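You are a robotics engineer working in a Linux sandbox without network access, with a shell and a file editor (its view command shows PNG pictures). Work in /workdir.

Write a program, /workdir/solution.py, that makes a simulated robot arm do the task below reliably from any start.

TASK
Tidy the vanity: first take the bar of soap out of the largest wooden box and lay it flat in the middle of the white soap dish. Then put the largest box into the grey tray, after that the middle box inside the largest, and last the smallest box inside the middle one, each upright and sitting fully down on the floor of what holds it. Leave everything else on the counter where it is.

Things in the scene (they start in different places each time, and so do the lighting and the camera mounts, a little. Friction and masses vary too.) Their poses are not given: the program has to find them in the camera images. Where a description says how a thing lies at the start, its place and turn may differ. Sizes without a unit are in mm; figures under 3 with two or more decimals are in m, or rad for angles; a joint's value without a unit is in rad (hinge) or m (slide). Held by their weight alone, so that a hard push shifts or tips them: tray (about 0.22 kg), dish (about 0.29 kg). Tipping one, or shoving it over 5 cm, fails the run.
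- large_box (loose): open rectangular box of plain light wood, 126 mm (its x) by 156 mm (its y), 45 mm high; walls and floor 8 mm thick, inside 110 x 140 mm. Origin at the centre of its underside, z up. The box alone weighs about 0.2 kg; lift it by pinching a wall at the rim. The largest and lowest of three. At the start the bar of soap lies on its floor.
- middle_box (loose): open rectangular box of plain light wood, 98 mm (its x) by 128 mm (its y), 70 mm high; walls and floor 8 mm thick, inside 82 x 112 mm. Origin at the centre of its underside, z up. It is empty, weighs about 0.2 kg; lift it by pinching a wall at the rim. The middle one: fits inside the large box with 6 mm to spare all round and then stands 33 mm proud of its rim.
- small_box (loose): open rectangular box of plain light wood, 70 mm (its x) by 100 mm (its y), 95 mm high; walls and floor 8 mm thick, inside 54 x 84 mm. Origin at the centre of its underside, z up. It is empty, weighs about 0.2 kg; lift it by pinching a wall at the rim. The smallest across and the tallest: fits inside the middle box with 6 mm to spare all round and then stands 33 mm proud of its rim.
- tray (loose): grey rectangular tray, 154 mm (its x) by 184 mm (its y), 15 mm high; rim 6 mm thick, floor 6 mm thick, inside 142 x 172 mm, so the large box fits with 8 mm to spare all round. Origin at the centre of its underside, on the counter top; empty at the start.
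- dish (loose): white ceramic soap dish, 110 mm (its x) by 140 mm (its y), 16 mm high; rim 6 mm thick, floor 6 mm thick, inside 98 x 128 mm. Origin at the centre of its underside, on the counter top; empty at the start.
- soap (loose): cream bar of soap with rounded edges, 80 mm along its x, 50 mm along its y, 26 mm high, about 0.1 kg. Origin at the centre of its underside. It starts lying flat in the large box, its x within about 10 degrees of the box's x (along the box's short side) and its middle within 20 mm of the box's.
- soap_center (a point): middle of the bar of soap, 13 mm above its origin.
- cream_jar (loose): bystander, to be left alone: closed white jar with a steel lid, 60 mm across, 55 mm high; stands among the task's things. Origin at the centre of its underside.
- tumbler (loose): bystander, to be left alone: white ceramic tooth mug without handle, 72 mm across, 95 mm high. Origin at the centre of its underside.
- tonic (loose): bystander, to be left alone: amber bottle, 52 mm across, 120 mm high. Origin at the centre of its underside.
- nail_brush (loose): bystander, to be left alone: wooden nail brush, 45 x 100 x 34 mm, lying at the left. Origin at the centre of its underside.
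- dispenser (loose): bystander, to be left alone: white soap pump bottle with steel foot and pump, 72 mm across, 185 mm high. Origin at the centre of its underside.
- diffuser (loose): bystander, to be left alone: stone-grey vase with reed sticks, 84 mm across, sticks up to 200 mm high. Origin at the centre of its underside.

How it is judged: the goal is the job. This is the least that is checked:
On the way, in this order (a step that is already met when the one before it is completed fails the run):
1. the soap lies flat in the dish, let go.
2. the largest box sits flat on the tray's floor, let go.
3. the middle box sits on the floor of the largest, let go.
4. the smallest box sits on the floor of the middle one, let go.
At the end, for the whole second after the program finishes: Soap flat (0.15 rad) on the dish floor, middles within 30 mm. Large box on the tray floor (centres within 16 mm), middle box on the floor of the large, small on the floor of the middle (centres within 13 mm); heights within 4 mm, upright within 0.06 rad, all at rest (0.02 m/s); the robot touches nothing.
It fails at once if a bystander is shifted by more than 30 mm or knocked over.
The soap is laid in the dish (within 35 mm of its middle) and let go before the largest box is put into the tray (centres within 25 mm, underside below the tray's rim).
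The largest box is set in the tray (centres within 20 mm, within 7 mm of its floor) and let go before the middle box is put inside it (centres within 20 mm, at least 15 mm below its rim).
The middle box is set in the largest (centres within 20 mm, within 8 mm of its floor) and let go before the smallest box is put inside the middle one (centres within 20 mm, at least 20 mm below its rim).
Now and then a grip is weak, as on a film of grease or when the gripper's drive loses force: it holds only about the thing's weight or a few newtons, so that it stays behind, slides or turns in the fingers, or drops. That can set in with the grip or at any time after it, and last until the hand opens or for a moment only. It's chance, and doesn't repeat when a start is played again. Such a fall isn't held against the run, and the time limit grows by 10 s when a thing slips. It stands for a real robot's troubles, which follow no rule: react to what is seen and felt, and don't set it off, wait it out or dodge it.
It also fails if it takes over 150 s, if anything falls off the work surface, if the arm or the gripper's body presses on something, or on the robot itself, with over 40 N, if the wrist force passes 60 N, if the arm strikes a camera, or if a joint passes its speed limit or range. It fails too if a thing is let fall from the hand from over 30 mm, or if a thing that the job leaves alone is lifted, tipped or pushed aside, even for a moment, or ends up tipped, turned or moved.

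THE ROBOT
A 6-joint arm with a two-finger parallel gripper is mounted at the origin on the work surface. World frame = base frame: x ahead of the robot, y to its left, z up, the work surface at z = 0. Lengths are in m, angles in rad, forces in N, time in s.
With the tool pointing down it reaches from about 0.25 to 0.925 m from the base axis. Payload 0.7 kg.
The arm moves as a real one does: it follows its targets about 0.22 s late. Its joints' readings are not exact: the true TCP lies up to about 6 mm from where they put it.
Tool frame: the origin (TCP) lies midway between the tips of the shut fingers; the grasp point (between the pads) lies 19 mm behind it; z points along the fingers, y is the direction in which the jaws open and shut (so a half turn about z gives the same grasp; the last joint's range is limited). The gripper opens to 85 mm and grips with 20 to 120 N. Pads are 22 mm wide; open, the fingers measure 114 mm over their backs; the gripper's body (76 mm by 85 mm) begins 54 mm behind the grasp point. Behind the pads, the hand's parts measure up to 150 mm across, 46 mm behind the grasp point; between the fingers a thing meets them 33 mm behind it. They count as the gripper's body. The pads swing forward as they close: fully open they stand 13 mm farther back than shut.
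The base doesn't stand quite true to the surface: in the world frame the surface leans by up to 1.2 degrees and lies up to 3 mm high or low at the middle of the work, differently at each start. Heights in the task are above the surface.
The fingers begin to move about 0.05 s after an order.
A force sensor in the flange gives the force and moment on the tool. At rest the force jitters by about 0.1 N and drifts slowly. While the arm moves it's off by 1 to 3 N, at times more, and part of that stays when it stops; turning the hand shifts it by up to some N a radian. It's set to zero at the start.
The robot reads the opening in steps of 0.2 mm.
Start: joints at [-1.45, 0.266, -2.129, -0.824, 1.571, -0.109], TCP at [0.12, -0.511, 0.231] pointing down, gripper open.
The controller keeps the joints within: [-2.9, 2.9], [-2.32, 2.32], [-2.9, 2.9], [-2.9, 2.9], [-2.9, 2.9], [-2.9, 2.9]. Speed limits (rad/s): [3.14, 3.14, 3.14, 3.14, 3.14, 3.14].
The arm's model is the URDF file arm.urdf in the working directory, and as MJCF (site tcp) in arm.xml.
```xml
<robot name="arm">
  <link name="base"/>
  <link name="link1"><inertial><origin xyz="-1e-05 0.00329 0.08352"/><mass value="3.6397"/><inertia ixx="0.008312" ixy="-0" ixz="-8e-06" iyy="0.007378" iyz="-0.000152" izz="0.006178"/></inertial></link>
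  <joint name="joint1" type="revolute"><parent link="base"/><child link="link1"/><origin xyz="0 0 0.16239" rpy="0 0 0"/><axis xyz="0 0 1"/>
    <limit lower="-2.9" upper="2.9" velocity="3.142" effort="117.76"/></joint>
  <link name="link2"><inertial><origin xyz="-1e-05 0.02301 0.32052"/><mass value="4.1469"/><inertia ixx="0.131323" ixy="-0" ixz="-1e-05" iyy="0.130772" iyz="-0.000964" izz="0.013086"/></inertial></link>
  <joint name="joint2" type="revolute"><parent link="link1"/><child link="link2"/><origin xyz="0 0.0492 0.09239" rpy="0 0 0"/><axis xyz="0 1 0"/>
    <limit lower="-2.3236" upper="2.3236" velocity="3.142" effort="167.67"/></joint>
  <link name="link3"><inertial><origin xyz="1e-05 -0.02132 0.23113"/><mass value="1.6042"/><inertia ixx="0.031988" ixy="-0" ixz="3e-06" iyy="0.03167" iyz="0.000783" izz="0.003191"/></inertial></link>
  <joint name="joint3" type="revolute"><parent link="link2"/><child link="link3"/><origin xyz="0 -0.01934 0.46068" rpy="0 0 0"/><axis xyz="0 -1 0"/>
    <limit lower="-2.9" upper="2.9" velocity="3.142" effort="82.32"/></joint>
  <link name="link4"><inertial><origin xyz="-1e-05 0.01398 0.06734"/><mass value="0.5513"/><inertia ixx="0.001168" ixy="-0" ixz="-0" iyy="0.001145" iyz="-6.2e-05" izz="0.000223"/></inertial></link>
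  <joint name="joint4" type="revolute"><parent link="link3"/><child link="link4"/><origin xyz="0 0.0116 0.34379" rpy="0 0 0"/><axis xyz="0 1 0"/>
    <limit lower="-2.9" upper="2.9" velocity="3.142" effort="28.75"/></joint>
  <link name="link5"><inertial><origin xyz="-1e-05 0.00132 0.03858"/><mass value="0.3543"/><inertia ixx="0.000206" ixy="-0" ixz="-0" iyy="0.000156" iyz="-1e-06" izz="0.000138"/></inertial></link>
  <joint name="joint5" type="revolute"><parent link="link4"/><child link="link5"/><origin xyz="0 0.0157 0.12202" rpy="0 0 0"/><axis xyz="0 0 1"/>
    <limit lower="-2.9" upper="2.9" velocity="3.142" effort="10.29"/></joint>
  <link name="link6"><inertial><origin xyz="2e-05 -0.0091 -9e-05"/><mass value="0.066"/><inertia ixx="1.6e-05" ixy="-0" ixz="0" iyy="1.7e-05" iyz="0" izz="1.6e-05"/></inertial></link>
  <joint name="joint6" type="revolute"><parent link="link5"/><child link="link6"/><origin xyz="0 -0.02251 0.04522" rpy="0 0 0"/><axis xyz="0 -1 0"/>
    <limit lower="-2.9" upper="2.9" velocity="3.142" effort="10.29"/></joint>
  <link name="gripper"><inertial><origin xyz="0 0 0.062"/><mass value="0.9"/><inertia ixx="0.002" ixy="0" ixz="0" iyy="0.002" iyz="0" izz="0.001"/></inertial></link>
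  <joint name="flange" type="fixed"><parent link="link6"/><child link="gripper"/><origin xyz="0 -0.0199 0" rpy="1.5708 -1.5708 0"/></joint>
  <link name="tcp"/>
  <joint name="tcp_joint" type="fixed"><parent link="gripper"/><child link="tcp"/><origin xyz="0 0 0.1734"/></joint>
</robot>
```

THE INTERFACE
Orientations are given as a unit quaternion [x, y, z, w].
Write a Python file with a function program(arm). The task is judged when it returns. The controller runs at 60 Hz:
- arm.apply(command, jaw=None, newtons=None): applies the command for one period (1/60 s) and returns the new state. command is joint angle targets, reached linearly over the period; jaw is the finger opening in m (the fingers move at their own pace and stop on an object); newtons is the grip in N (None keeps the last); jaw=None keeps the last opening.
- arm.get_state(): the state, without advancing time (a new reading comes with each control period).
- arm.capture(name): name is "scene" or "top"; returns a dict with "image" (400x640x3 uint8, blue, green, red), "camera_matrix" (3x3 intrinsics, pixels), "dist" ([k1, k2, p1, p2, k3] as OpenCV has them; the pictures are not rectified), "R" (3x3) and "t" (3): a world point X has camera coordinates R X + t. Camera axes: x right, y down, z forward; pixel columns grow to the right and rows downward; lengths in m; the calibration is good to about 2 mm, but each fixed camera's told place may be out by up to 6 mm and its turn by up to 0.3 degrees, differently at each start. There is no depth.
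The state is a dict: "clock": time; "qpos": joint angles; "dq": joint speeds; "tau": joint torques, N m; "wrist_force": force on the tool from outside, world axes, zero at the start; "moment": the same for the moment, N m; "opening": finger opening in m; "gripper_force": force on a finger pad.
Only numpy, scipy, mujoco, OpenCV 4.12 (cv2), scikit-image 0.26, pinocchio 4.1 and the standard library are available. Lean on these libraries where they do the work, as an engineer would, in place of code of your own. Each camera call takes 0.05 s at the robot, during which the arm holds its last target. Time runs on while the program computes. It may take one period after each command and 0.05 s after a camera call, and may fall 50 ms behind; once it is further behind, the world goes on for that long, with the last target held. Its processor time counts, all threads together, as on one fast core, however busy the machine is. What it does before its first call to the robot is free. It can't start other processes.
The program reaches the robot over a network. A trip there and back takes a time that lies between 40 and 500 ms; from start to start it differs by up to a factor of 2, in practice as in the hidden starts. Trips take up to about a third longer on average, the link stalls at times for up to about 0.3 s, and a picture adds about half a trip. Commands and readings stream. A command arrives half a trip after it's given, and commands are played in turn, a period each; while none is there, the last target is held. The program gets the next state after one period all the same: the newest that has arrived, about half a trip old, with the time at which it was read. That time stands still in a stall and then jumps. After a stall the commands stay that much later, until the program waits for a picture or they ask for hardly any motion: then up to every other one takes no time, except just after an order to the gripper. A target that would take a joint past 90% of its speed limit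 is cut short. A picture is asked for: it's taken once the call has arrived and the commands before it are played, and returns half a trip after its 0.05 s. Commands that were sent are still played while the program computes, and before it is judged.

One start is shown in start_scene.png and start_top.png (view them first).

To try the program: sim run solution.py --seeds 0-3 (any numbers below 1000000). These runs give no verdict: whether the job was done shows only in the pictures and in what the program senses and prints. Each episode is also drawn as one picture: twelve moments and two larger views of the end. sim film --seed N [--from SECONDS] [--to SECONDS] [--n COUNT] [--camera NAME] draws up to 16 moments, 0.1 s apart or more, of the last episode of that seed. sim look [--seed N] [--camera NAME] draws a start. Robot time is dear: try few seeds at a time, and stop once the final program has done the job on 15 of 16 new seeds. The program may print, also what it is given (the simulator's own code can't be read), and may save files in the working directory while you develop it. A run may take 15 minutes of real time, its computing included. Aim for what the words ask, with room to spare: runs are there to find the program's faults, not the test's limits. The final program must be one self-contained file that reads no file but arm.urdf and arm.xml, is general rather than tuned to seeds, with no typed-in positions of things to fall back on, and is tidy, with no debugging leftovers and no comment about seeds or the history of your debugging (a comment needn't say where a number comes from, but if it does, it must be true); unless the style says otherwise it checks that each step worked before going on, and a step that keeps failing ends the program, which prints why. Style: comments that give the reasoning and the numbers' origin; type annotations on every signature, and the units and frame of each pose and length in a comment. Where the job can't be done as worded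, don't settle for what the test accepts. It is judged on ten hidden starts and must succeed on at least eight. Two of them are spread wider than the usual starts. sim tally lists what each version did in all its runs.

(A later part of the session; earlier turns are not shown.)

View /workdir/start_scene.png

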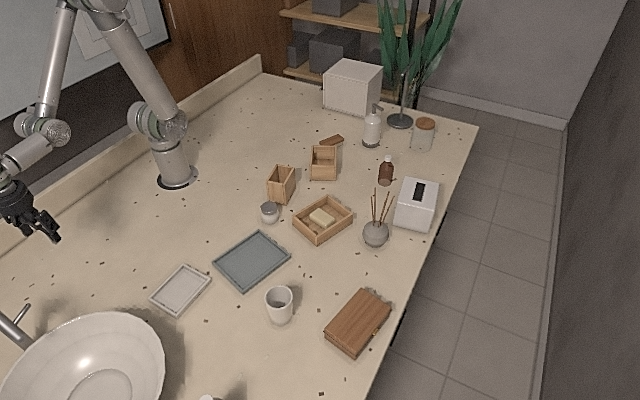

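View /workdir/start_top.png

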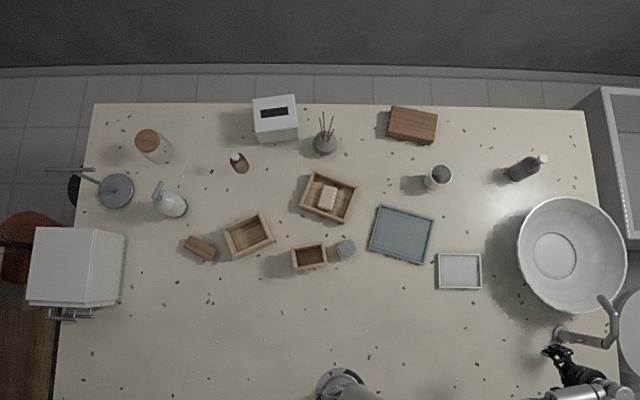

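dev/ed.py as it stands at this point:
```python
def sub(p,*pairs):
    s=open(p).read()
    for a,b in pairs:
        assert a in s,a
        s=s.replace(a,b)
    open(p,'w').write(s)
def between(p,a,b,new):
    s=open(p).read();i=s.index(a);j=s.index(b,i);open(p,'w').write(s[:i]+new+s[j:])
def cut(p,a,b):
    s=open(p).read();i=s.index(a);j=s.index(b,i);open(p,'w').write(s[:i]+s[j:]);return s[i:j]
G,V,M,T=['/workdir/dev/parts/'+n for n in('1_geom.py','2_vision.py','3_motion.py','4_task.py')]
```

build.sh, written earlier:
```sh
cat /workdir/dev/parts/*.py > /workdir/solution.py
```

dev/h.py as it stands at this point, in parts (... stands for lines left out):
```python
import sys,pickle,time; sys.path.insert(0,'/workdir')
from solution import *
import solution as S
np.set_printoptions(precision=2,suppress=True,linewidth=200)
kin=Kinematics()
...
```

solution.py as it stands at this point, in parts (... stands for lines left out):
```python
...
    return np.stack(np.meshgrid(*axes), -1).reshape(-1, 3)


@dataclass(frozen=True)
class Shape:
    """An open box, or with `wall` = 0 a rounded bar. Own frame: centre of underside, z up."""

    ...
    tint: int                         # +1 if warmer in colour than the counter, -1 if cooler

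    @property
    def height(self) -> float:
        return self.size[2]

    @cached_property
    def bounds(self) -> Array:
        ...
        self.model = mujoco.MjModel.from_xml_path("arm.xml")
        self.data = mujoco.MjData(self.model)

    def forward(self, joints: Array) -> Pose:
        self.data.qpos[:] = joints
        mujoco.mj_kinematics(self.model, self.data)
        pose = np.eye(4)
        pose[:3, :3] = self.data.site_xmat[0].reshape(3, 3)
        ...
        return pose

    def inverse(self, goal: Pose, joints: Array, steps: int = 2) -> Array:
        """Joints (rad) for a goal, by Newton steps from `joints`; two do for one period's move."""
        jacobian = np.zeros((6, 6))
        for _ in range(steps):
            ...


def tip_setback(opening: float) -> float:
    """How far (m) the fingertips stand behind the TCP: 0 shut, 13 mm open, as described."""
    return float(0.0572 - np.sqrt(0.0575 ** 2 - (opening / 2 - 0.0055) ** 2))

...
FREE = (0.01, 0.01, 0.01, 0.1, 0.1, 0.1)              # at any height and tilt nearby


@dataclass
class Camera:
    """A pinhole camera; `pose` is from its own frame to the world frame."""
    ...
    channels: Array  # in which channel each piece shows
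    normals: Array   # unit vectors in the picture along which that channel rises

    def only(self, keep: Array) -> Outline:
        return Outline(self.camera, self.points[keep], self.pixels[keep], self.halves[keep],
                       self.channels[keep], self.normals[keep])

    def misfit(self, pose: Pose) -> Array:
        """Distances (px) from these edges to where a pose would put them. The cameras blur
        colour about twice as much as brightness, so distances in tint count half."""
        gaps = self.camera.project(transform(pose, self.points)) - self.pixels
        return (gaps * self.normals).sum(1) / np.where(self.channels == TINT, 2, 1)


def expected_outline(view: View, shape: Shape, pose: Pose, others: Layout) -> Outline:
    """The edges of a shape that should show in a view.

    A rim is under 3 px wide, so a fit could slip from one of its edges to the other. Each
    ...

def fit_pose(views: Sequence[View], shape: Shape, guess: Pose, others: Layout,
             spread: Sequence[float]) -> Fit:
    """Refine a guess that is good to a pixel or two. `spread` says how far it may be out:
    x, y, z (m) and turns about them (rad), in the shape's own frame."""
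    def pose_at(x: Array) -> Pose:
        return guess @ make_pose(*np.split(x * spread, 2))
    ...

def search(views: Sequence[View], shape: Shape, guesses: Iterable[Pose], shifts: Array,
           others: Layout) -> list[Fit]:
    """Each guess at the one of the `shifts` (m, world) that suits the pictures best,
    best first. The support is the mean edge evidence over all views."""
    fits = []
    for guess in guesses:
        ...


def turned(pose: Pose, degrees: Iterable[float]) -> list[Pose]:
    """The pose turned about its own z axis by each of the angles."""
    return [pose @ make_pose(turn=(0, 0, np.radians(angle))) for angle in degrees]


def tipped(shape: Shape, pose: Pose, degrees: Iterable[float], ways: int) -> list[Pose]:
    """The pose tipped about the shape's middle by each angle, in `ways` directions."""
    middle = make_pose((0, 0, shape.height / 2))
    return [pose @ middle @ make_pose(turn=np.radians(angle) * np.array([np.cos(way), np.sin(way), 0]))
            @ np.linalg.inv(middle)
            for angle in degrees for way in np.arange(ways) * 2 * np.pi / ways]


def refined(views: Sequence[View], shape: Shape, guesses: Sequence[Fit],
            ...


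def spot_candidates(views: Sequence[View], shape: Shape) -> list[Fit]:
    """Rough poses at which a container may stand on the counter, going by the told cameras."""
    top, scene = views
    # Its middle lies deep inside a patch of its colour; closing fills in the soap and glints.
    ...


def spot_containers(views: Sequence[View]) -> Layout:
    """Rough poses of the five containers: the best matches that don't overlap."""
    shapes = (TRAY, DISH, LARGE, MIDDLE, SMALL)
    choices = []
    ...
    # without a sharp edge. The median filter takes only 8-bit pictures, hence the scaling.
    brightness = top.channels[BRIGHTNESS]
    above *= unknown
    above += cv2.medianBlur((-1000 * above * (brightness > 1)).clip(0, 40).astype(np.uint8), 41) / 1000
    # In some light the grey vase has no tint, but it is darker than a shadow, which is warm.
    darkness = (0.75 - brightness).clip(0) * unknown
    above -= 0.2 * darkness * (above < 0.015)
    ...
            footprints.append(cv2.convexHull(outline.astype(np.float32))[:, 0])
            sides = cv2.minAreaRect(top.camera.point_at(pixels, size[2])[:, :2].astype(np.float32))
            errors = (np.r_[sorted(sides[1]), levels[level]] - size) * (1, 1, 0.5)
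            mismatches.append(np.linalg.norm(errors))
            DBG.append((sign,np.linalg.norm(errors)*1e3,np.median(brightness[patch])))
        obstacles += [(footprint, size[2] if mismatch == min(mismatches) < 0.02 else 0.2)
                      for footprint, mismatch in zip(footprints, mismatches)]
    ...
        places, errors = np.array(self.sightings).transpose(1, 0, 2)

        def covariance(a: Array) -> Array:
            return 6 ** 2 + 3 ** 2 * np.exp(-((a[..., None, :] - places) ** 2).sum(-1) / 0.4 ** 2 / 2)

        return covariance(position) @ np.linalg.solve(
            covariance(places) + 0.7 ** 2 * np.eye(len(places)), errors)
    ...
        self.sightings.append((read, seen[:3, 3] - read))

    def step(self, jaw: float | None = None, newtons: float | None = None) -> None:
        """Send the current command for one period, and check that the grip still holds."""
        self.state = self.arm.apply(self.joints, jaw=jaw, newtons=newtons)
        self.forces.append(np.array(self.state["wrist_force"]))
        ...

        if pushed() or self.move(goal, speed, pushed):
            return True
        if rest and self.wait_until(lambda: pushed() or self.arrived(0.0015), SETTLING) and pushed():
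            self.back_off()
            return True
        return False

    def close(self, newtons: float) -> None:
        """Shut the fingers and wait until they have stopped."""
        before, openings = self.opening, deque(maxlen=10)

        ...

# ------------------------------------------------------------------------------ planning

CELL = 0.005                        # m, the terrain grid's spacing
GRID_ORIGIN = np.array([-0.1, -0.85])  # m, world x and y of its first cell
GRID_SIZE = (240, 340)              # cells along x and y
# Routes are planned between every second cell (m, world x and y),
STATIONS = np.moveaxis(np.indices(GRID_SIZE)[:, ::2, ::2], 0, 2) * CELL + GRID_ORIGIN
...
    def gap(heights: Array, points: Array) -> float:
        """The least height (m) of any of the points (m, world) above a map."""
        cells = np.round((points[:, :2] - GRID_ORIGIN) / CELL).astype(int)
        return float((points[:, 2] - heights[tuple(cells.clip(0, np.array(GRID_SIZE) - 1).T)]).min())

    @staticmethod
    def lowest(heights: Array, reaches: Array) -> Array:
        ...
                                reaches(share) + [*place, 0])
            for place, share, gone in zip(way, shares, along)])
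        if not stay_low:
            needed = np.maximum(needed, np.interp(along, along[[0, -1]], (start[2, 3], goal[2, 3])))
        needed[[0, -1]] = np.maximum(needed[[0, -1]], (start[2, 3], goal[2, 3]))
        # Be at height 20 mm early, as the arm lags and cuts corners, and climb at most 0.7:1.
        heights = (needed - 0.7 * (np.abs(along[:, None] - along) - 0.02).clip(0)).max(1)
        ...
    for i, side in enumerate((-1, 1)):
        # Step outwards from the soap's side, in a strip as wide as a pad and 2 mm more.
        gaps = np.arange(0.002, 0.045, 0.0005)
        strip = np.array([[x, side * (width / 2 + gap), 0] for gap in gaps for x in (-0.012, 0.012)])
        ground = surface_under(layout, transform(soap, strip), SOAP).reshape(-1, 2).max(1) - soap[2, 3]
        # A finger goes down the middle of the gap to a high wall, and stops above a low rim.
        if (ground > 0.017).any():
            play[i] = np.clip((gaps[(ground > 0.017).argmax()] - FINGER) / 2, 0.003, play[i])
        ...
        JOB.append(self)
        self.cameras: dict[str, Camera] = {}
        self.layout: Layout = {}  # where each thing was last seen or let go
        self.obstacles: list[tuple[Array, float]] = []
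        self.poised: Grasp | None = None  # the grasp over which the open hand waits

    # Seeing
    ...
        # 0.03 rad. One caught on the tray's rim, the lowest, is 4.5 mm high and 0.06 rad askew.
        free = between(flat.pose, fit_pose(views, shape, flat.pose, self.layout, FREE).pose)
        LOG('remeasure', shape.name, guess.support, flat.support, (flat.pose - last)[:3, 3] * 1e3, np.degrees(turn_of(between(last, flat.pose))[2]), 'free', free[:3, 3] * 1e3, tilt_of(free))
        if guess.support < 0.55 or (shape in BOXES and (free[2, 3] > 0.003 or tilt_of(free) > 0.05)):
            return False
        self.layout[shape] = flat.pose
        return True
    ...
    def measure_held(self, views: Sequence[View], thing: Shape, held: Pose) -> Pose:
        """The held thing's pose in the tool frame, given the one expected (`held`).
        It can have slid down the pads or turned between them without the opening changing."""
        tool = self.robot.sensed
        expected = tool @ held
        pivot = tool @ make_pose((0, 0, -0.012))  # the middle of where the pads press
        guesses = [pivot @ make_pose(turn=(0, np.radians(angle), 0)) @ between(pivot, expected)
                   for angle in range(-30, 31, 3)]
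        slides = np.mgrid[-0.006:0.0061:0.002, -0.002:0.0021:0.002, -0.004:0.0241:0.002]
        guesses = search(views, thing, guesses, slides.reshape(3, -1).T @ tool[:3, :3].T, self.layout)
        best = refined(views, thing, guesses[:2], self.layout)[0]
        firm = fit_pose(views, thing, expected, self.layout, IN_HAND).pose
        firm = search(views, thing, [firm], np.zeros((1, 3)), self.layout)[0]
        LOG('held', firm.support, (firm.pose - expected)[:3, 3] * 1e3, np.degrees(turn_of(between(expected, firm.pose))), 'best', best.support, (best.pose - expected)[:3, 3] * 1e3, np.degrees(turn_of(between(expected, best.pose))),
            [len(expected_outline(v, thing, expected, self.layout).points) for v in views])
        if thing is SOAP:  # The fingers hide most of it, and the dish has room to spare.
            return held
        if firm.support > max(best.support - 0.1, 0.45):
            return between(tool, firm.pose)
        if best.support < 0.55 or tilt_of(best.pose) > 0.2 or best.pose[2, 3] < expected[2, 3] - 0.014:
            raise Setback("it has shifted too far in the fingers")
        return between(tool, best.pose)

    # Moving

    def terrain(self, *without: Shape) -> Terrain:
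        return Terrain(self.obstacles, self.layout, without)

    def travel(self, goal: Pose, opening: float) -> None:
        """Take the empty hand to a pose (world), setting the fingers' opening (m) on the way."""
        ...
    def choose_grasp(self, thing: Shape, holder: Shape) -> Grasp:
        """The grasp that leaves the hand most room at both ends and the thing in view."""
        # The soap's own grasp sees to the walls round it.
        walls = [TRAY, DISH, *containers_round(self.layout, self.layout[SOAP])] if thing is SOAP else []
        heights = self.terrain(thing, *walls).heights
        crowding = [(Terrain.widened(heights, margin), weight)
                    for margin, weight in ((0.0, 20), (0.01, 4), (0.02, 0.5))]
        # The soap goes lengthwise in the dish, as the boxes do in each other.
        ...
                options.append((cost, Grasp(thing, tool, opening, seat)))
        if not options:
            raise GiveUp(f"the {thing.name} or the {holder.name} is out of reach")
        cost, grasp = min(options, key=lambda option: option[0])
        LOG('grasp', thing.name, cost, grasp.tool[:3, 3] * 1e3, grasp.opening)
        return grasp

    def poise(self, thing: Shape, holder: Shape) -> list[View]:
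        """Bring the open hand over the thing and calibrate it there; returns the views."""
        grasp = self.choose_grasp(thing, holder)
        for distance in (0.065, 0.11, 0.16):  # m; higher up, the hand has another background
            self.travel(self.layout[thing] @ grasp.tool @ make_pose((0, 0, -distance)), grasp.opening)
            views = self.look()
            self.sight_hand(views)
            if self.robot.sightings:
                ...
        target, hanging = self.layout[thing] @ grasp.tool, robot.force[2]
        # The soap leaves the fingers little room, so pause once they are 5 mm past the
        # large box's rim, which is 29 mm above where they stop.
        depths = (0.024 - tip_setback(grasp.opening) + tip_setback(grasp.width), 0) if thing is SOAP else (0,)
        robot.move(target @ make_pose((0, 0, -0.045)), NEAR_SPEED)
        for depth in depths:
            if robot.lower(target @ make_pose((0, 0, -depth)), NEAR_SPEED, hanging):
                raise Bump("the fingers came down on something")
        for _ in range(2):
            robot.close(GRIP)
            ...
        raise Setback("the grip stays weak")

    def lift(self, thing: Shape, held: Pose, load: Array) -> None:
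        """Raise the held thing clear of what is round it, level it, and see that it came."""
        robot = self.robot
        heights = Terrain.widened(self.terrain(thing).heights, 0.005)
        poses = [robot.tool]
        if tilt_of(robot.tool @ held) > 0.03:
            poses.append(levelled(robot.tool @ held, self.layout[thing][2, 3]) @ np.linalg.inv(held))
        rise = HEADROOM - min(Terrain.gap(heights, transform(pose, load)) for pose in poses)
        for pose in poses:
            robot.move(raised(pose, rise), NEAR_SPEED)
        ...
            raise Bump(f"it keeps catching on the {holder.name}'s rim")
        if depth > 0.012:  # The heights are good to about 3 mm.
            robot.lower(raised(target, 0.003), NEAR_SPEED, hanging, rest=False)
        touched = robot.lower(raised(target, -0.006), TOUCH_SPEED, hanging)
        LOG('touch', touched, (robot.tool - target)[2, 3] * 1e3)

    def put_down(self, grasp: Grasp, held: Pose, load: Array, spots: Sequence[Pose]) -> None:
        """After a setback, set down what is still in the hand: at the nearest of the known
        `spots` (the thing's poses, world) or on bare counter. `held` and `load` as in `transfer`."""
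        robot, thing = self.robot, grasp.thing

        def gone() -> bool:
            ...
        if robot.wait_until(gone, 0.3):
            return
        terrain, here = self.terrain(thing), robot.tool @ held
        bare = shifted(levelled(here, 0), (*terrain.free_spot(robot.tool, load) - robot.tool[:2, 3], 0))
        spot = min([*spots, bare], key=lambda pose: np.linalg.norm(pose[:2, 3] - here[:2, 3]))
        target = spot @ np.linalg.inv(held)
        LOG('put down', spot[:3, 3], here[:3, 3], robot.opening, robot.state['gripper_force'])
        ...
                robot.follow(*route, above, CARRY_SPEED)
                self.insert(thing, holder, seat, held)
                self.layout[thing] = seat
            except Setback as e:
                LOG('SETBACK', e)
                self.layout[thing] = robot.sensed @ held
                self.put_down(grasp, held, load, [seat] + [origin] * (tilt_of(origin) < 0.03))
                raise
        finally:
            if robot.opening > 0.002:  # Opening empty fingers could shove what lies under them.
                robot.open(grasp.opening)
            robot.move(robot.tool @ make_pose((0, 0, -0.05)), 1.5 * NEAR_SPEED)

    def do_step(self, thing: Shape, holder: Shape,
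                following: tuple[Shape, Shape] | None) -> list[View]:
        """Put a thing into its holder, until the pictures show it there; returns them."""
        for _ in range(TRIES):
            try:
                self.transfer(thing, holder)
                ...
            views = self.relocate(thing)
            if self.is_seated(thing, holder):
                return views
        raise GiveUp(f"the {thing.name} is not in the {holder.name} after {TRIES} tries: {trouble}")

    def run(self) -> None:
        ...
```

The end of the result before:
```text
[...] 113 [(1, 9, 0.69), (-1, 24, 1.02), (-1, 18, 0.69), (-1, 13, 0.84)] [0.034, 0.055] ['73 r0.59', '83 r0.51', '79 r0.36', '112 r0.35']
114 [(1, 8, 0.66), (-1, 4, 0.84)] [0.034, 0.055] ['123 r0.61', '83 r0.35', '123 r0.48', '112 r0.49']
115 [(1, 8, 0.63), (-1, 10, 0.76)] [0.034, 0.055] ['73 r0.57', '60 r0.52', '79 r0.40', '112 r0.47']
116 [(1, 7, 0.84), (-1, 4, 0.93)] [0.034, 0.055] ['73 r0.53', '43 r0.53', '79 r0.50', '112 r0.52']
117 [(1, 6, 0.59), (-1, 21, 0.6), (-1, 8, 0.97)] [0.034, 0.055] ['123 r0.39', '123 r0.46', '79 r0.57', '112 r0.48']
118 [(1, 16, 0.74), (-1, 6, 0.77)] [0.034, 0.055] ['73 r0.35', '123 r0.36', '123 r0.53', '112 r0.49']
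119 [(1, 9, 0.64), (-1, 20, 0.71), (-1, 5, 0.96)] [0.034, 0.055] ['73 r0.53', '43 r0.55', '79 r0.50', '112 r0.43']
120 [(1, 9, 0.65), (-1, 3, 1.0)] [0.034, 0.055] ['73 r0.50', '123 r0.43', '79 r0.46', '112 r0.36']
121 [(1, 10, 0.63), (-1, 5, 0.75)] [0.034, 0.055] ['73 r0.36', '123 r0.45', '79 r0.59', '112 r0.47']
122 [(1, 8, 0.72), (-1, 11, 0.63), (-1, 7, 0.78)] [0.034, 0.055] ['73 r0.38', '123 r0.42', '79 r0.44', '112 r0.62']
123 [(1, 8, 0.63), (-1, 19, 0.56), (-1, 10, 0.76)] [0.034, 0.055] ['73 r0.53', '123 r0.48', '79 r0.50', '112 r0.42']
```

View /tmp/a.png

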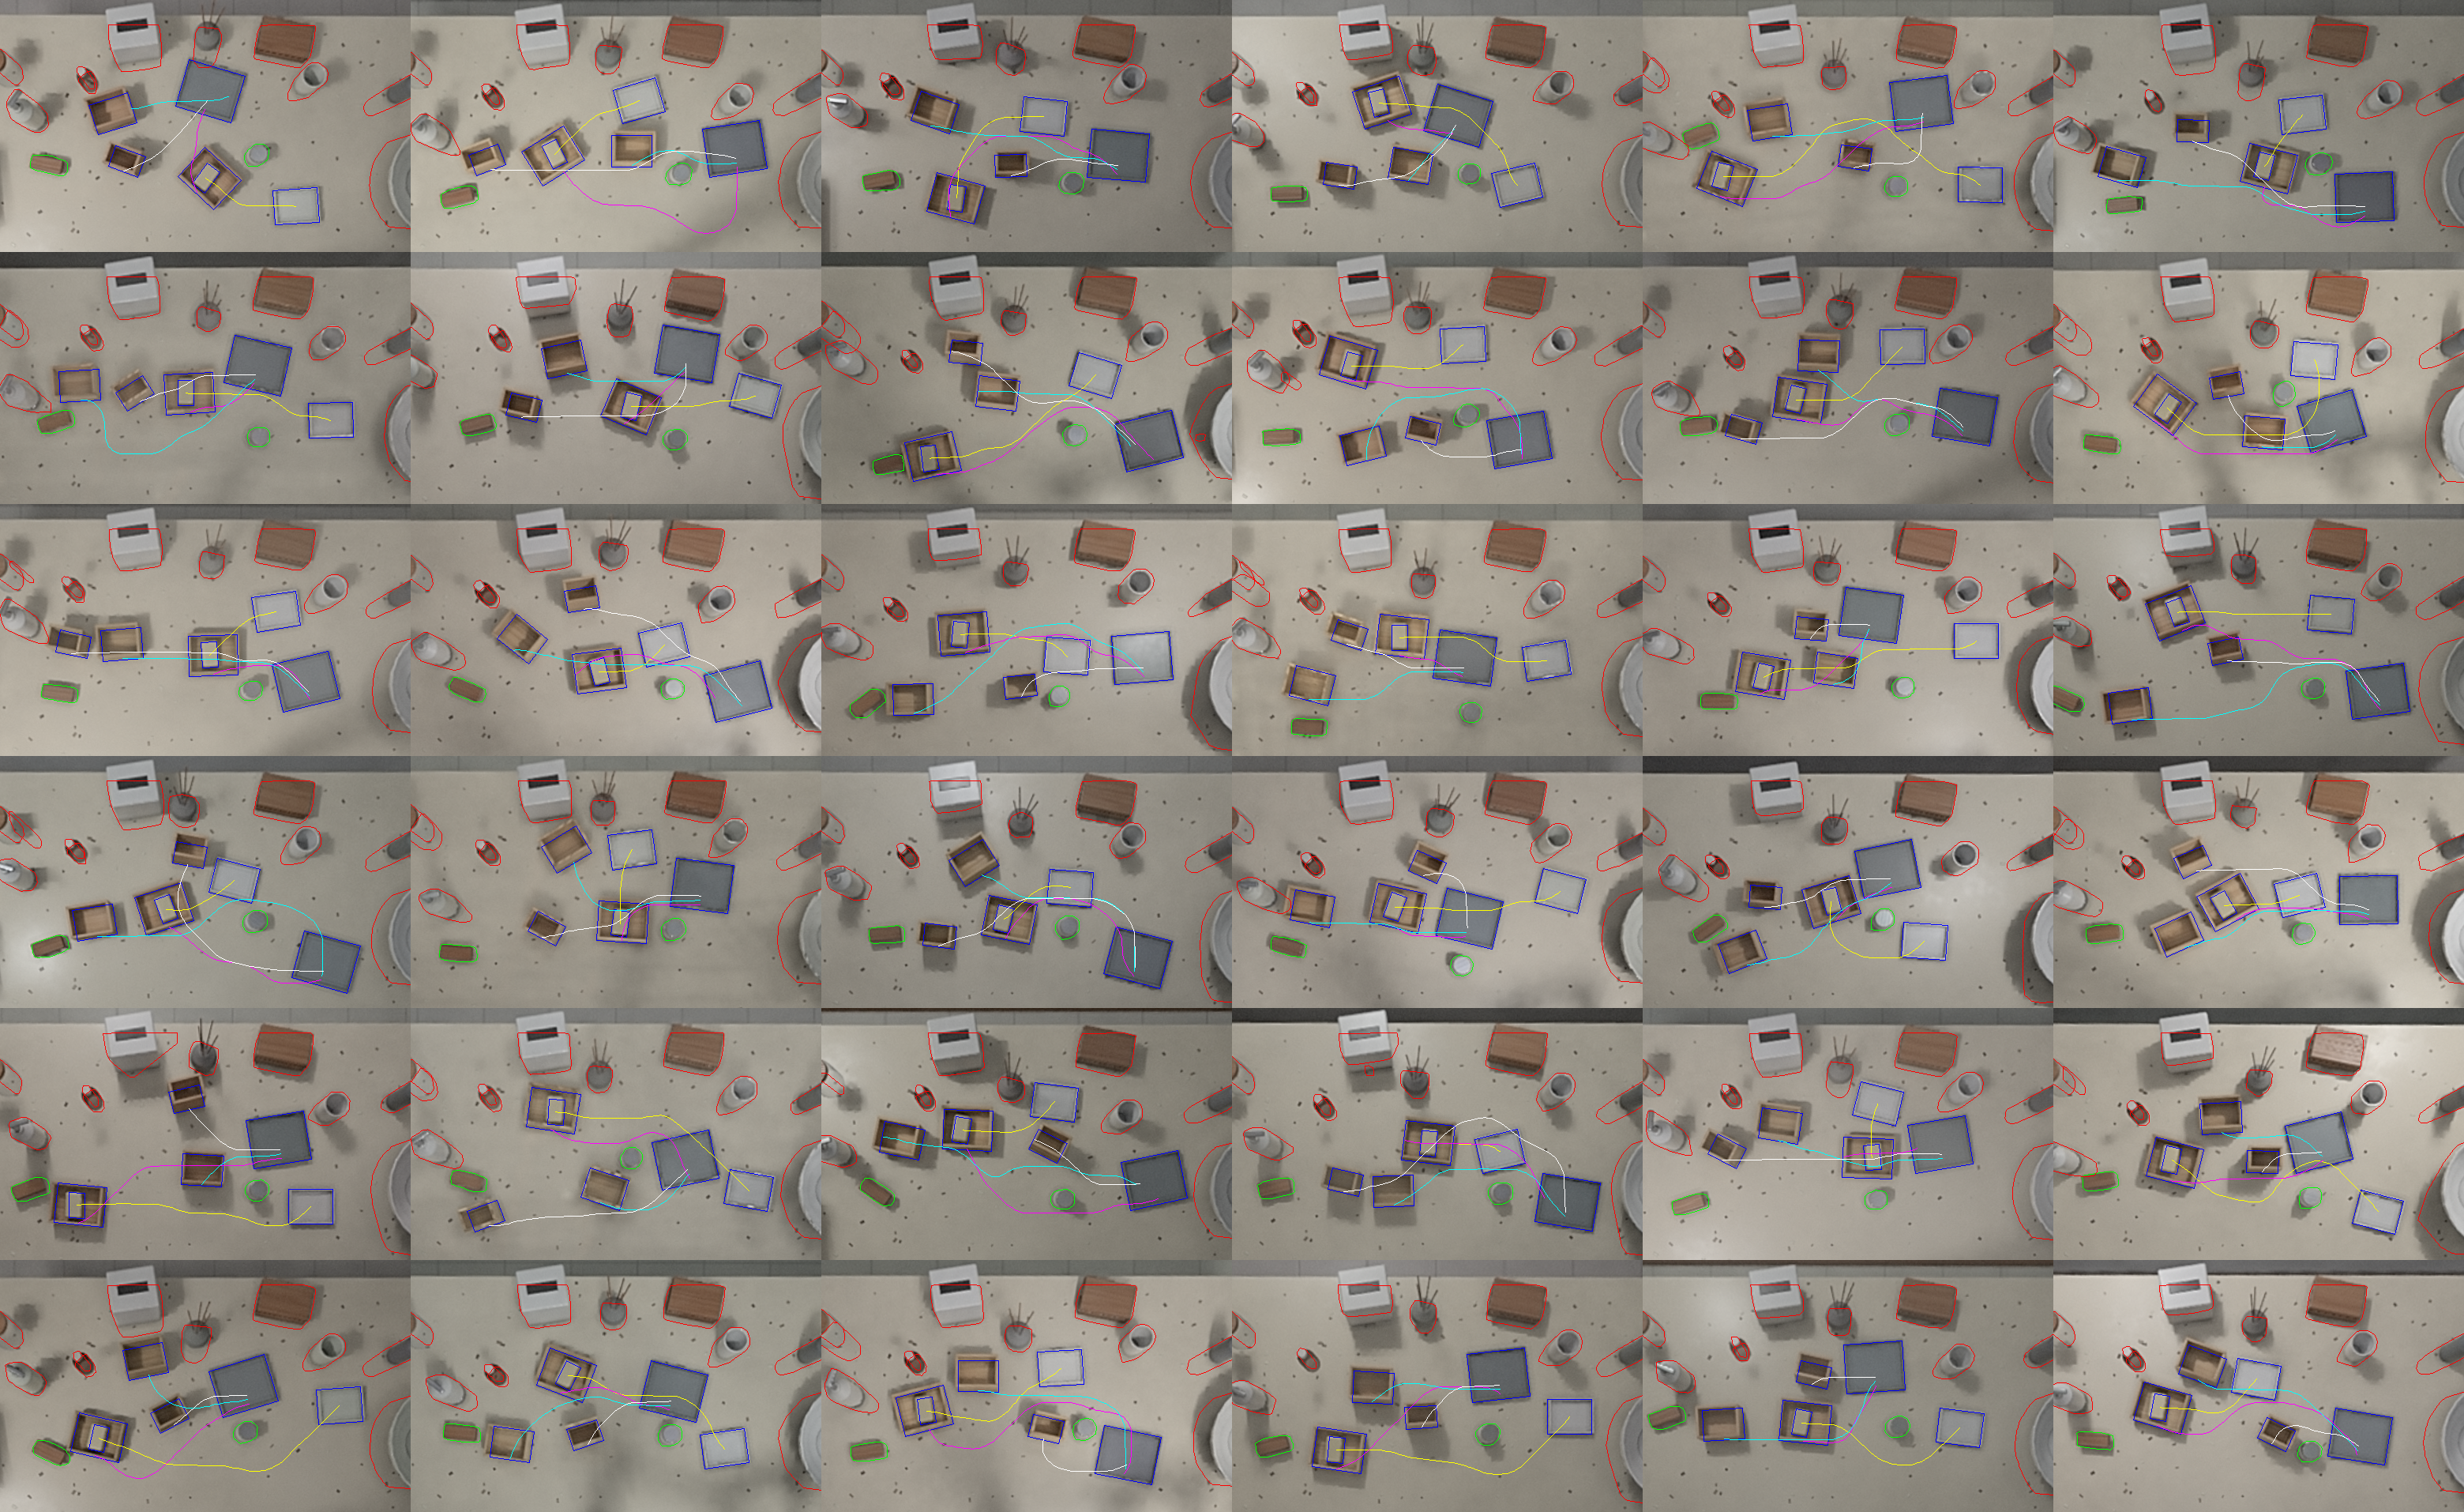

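```bash
cd /workdir/dev; python - <<'E'
from ed import *
sub(V,("            mismatches.append(np.linalg.norm(errors))\n","            # The vase's top is about as wide as the jar's, but darker.\n            mismatches.append(np.linalg.norm(errors) + 0.05 * darkness[patch].mean() * (sign < 0))\n"),
("    above += cv2.medianBlur((-1000 * above * (brightness > 1)).clip(0, 40).astype(np.uint8), 41) / 1000\n",
 "    sheen = (-1000 * above * (brightness > 1)).clip(0, 40).astype(np.uint8)\n    above += cv2.medianBlur(sheen, 41) / 1000\n"),
('''    return [pose @ middle @ make_pose(turn=np.radians(angle) * np.array([np.cos(way), np.sin(way), 0]))
            @ np.linalg.inv(middle)
            for angle in degrees for way in np.arange(ways) * 2 * np.pi / ways]
''','''    axes = [np.array([np.cos(way), np.sin(way), 0]) for way in np.arange(ways) * 2 * np.pi / ways]
    return [pose @ middle @ make_pose(turn=np.radians(angle) * axis) @ np.linalg.inv(middle)
            for angle in degrees for axis in axes]
'''),
('"""The pose turned about its own z axis by each of the angles."""','"""The pose (any frame) turned about its own z axis by each of the angles (degrees)."""'),
('''"""The pose tipped about the shape's middle by each angle, in `ways` directions."""''','''"""The pose (world) tipped about the shape's middle by each angle (degrees), in `ways`
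    directions."""'''),
('"""Rough poses at which a container may stand on the counter, going by the told cameras."""','"""Rough poses (world) at which a container may stand, going by the told cameras."""'),
('"""Rough poses of the five containers:','"""Rough poses (world) of the five containers:'),
('''"""Refine a guess that is good to a pixel or two. `spread` says how far it may be out:
    x, y, z (m) and turns about them (rad), in the shape's own frame."""''','''"""Refine a guessed pose (world) that is good to a pixel or two. `spread` says how far it
    may be out: x, y, z (m) and turns about them (rad), in the shape's own frame."""'''),
('''"""Each guess at the one of the `shifts` (m, world) that suits the pictures best,
    best first.''','''"""Each guessed pose (world) at the one of the `shifts` (m, world) that suits the pictures
    best, best first.'''),
('"""The edges of a shape that should show in a view.','"""The edges of a shape at a pose (world) that should show in a view.'),
('''"""Distances (px) from these edges to where a pose would put them. The cameras blur
        colour about''','''"""Distances (px) from these edges to where a pose (world) puts them. The cameras blur
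        colour about'''),
("    def only(self, keep: Array) -> Outline:\n",'    def only(self, keep: Array) -> Outline:\n        """The pieces picked by a mask."""\n'),
)
sub(G,('''    def height(self) -> float:
''','''    def height(self) -> float:
        """Height (m) from the underside to the rim or top."""
'''),
('''    def forward(self, joints: Array) -> Pose:
''','''    def forward(self, joints: Array) -> Pose:
        """The TCP's pose (arm frame) at the joints (rad)."""
'''),
('''"""Joints (rad) for a goal, by Newton steps from `joints`; two do for one period's move."""''','''"""Joints (rad) for a goal (arm frame), by Newton steps from `joints`; two steps do
        for one period's move."""'''),
('''"""How far (m) the fingertips stand behind the TCP: 0 shut, 13 mm open, as described."""''','''"""How far (m) the fingertips stand behind the TCP at an opening (m). They swing on links
    57.5 mm long, which gives 0 shut and the described 13 mm open."""'''),
)
sub(M,('''            return 6 ** 2 + 3 ** 2 * np.exp(-((a[..., None, :] - places) ** 2).sum(-1) / 0.4 ** 2 / 2)
''','''            apart = np.linalg.norm(a[..., None, :] - places, axis=-1)
            return 6 ** 2 + 3 ** 2 * np.exp(-(apart / 0.4) ** 2 / 2)
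'''),
('''        if rest and self.wait_until(lambda: pushed() or self.arrived(0.0015), SETTLING) and pushed():
            self.back_off()
            return True
''','''        if rest:
            self.wait_until(lambda: pushed() or self.arrived(0.0015), SETTLING)
            if pushed():
                self.back_off()
                return True
'''),
('''        return float((points[:, 2] - heights[tuple(cells.clip(0, np.array(GRID_SIZE) - 1).T)]).min())
''','''        i, j = cells.clip(0, np.array(GRID_SIZE) - 1).T
        return float((points[:, 2] - heights[i, j]).min())
'''),
('''            needed = np.maximum(needed, np.interp(along, along[[0, -1]], (start[2, 3], goal[2, 3])))
        needed[[0, -1]] = np.maximum(needed[[0, -1]], (start[2, 3], goal[2, 3]))''','''            needed = np.maximum(needed, np.interp(along, along[[0, -1]], (start[2, 3], goal[2, 3])))
        needed[[0, -1]] = np.maximum(needed[[0, -1]], (start[2, 3], goal[2, 3]))'''),
('''CELL = 0.005                        # m, the terrain grid's spacing
GRID_ORIGIN = np.array([-0.1, -0.85])  # m, world x and y of its first cell
GRID_SIZE = (240, 340)              # cells along x and y''','''CELL = 0.005                           # m, the terrain grid's spacing
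GRID_ORIGIN = np.array([-0.1, -0.85])  # m, world x and y of its first cell
GRID_SIZE = (240, 340)                 # cells along x and y'''),
('"""Shut the fingers and wait until they have stopped."""','"""Shut the fingers with a grip (N) and wait until they have stopped."""'),
('''"""Send the current command for one period, and check that the grip still holds."""''','''"""Send the current command for one period, with a new opening (m) or grip (N) if
        given, and check that the grip still holds."""'''),
)
sub(T,('''        strip = np.array([[x, side * (width / 2 + gap), 0] for gap in gaps for x in (-0.012, 0.012)])
        ground = surface_under(layout, transform(soap, strip), SOAP).reshape(-1, 2).max(1) - soap[2, 3]
''','''        strip = transform(soap, np.array([[x, side * (width / 2 + gap), 0]
                                          for gap in gaps for x in (-0.012, 0.012)]))
        ground = surface_under(layout, strip, SOAP).reshape(-1, 2).max(1) - soap[2, 3]
'''),
('''        if guess.support < 0.55 or (shape in BOXES and (free[2, 3] > 0.003 or tilt_of(free) > 0.05)):
''','''        caught = shape in BOXES and (free[2, 3] > 0.003 or tilt_of(free) > 0.05)
        if guess.support < 0.55 or caught:
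'''),
('''        if thing is SOAP:  # The fingers hide most of it, and the dish has room to spare.
            return held
''',''),
('''        tool = self.robot.sensed
        expected = tool @ held
''','''        if thing is SOAP:  # The fingers hide most of it, and the dish has room to spare.
            return held
        tool = self.robot.sensed
        expected = tool @ held
'''),
('''        guesses = search(views, thing, guesses, slides.reshape(3, -1).T @ tool[:3, :3].T, self.layout)
''','''        shifts = slides.reshape(3, -1).T @ tool[:3, :3].T
        guesses = search(views, thing, guesses, shifts, self.layout)
'''),
('''best.pose))),
            [len(expected_outline(v, thing, expected, self.layout).points) for v in views])''','best.pose))))'),
('''        if firm.support > max(''','''        # Unless another pose suits the pictures clearly better, it is held as it was taken.
        if firm.support > max('''),
('''        if best.support < 0.55 or tilt_of(best.pose) > 0.2 or best.pose[2, 3] < expected[2, 3] - 0.014:
''','''        sunk = expected[2, 3] - best.pose[2, 3]  # m; 14 mm leave 10 mm of wall in the pinch
        if best.support < 0.55 or tilt_of(best.pose) > 0.2 or sunk > 0.014:
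'''),
('''    def terrain(self, *without: Shape) -> Terrain:
''','''    def terrain(self, *without: Shape) -> Terrain:
        """The counter as now believed, with some things left out."""
'''),
('''        walls = [TRAY, DISH, *containers_round(self.layout, self.layout[SOAP])] if thing is SOAP else []
        heights = self.terrain(thing, *walls).heights
''','''        walls = [TRAY, DISH, *containers_round(self.layout, self.layout[SOAP])]
        heights = (self.terrain(SOAP, *walls) if thing is SOAP else self.terrain(thing)).heights
'''),
('''        cost, grasp = min(options, key=lambda option: option[0])
        LOG('grasp', thing.name, cost, grasp.tool[:3, 3] * 1e3, grasp.opening)
        return grasp
''','''        return min(options, key=lambda option: option[0])[1]
'''),
('''            self.travel(self.layout[thing] @ grasp.tool @ make_pose((0, 0, -distance)), grasp.opening)
''','''            self.travel(backed(self.layout[thing] @ grasp.tool, distance), grasp.opening)
'''),
('''        depths = (0.024 - tip_setback(grasp.opening) + tip_setback(grasp.width), 0) if thing is SOAP else (0,)
        robot.move(target @ make_pose((0, 0, -0.045)), NEAR_SPEED)
        for depth in depths:
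            if robot.lower(target @ make_pose((0, 0, -depth)), NEAR_SPEED, hanging):
''','''        pause = 0.024 - tip_setback(grasp.opening) + tip_setback(grasp.width)
        robot.move(backed(target, 0.045), NEAR_SPEED)
        for distance in (pause, 0) if thing is SOAP else (0,):
            if robot.lower(backed(target, distance), NEAR_SPEED, hanging):
'''),
('robot.move(robot.tool @ make_pose((0, 0, -0.05)), 1.5','robot.move(backed(robot.tool, 0.05), 1.5'),
('''        """Raise the held thing clear of what is round it, level it, and see that it came."""''','''        """Raise the held thing clear of what is round it and level it, then wait for the
        readings to show that the grip holds. `held` and `load` as in `transfer`."""'''),
('''            poses.append(levelled(robot.tool @ held, self.layout[thing][2, 3]) @ np.linalg.inv(held))
''','''            level = levelled(robot.tool @ held, self.layout[thing][2, 3])
            poses.append(level @ np.linalg.inv(held))
'''),
('''        touched = robot.lower(raised(target, -0.006), TOUCH_SPEED, hanging)
        LOG('touch', touched, (robot.tool''','''        robot.lower(raised(target, -0.006), TOUCH_SPEED, hanging)
        LOG('touch', (robot.tool'''),
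('''        """After a setback, set down what is still in the hand: at the nearest of the known
        `spots` (the thing's poses, world) or on bare counter. `held` and `load` as in `transfer`."""''','''        """After a setback, set down what is still in the hand: at the nearest of the known
        `spots` (the thing's poses, world) or on bare counter. `held` and `load` as in
        `transfer`."""'''),
('''        bare = shifted(levelled(here, 0), (*terrain.free_spot(robot.tool, load) - robot.tool[:2, 3], 0))
''','''        aside = terrain.free_spot(robot.tool, load) - robot.tool[:2, 3]
        bare = shifted(levelled(here, 0), (*aside, 0))
'''),
('''            except Setback as e:
                LOG('SETBACK', e)
''','''            except Setback:
                LOG('SETBACK', __import__('sys').exception())
'''),
('''        """Put a thing into its holder, until the pictures show it there; returns them."""''','''        """Put a thing into its holder, until the pictures show it there; returns them.
        `following` is the next step's thing and holder, if there is one."""'''),
('''        raise GiveUp(f"the {thing.name} is not in the {holder.name} after {TRIES} tries: {trouble}")''','''        raise GiveUp(f"the {thing.name} is not in the {holder.name} after {TRIES} tries: {trouble}")'''),
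('''@dataclass
class Grasp:''','''def backed(tool: Pose, distance: float) -> Pose:
    """A TCP pose (world) drawn back along the fingers by `distance` (m)."""
    return tool @ make_pose((0, 0, -distance))


@dataclass
class Grasp:'''),
("        self.obstacles: list[tuple[Array, float]] = []\n","        self.obstacles: list[tuple[Array, float]] = []  # as `find_obstacles` gives them\n"),
)
open('strip.py','w').write('''import re,glob
src=''.join(open(p).read() for p in sorted(glob.glob('/workdir/dev/parts/*.py')))
open('/workdir/dev/full.py','w').write(src)
src=src[:src.index('\\n\\nJOB = []')]
src=''.join(l for l in src.splitlines(True) if not re.match(r'\\s*(LOG\\(|DBG|JOB)',l))
open('/workdir/solution.py','w').write(src)
''')
open('build.sh','w').write('python /workdir/dev/strip.py\ncat /workdir/dev/full.py /workdir/dev/wrap.txt > /workdir/dev/logged.py\n')
sub('h.py',("from solution import *\nimport solution as S","from full import *\nimport full as S"))
E
cd ..; sh dev/build.sh; awk 'length>100{print FNR": "length}' solution.py; grep -n "LOG\|DBG\|JOB\|seed" solution.py; tail -12 solution.py; cat dev/inject.txt
python - <<'E'
import ast,re
src=open('/workdir/solution.py').read();t=ast.parse(src)
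for n in ast.walk(t):
    if isinstance(n,ast.FunctionDef):
        if n.returns is None or any(a.annotation is None and a.arg!='self' for a in n.args.args): print('ann',n.name)
        if len(re.findall(r'\b'+n.name+r'\b',src))<2: print('unused',n.name)
        if not ast.get_docstring(n): print('nodoc',n.name,end='; ')
    if isinstance(n,(ast.Import,ast.ImportFrom)):
        for a in n.names:
            if len(re.findall(r'\b'+(a.asname or a.name)+r'\b',src))<2: print('imp',a.name)
for n in t.body:
    if isinstance(n,ast.Assign):
        for x in ast.walk(n.targets[0]):
            if isinstance(x,ast.Name) and len(re.findall(r'\b'+x.id+r'\b',src))<2: print('const',x.id)
E
python -c "
import solution as S;print(S.tip_setback(0),S.tip_setback(.085))"; python dev/t6.py | cut -c1-110 | awk '{print}' | grep -c "0.034, 0.055"
```

```text
            self.relocate(SOAP)
        if not self.is_seated(SOAP, DISH):
            self.do_step(SOAP, DISH, None)


def program(arm: Any) -> None:
    """Do the task, or stop and print why it can't be done."""
    try:
        Job(arm).run()
        print("The vanity is tidy.")
    except (GiveUp, Setback) as reason:
        print(f"Stopped: {reason}.")


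# development only: loosen the fingers at chosen moments to exercise the recovery
_logged = program
def program(arm):
    faults = dict(PLAN)
    class F:
        n = 0; cur = None; hide = 0; last = None
        def get_state(s): return arm.get_state()
        def capture(s, n): return arm.capture(n)
        def apply(s, q, jaw=None, newtons=None):
            j = JOB[-1] if JOB else None
            if s.n > 0:
                s.n -= 1
                if s.n == 0 and jaw is None: jaw = 0.0
                elif jaw is not None: s.n = 0
            elif j and j.robot.grip and s.cur and s.cur[0].name in faults:
                dist, width, ticks = faults[s.cur[0].name]
                p = j.robot.tool[:3, 3]
                if s.cur[2] is not None and np.linalg.norm(p[:2] - s.cur[2][:2]) < dist:
                    print('INJECT', s.cur[0].name, p); del faults[s.cur[0].name]; jaw = width; s.n = abs(ticks); s.hide = 80 * (ticks < 0)
            st = dict(arm.apply(q, jaw=jaw, newtons=newtons))
            if s.hide > 0:
                s.hide -= 1; st['opening'] = s.last['opening']; st['gripper_force'] = s.last['gripper_force']
            s.last = st
            return st
    f = F(); tr = Job.transfer; rt = Terrain.route
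    def transfer(self, t, h): f.cur = [t, h, None]; return tr(self, t, h)
    def route(self, a, b, l, stay_low):
        if stay_low: f.cur[2] = b[:3, 3]
        return rt(self, a, b, l, stay_low)
    Job.transfer = transfer; Terrain.route = route
    _logged(f)
imp annotations
unused program
nodoc __init__; nodoc link; nodoc __init__; nodoc pose_at; nodoc residuals; nodoc slopes; nodoc unpack; nodoc residuals; nodoc __init__; nodoc __init__; nodoc __init__; nodoc covariance; nodoc pushed; nodoc stopped; nodoc reaches; nodoc lowest; nodoc gone; -3.635208501674009e-05 0.013185797746636377
36
```

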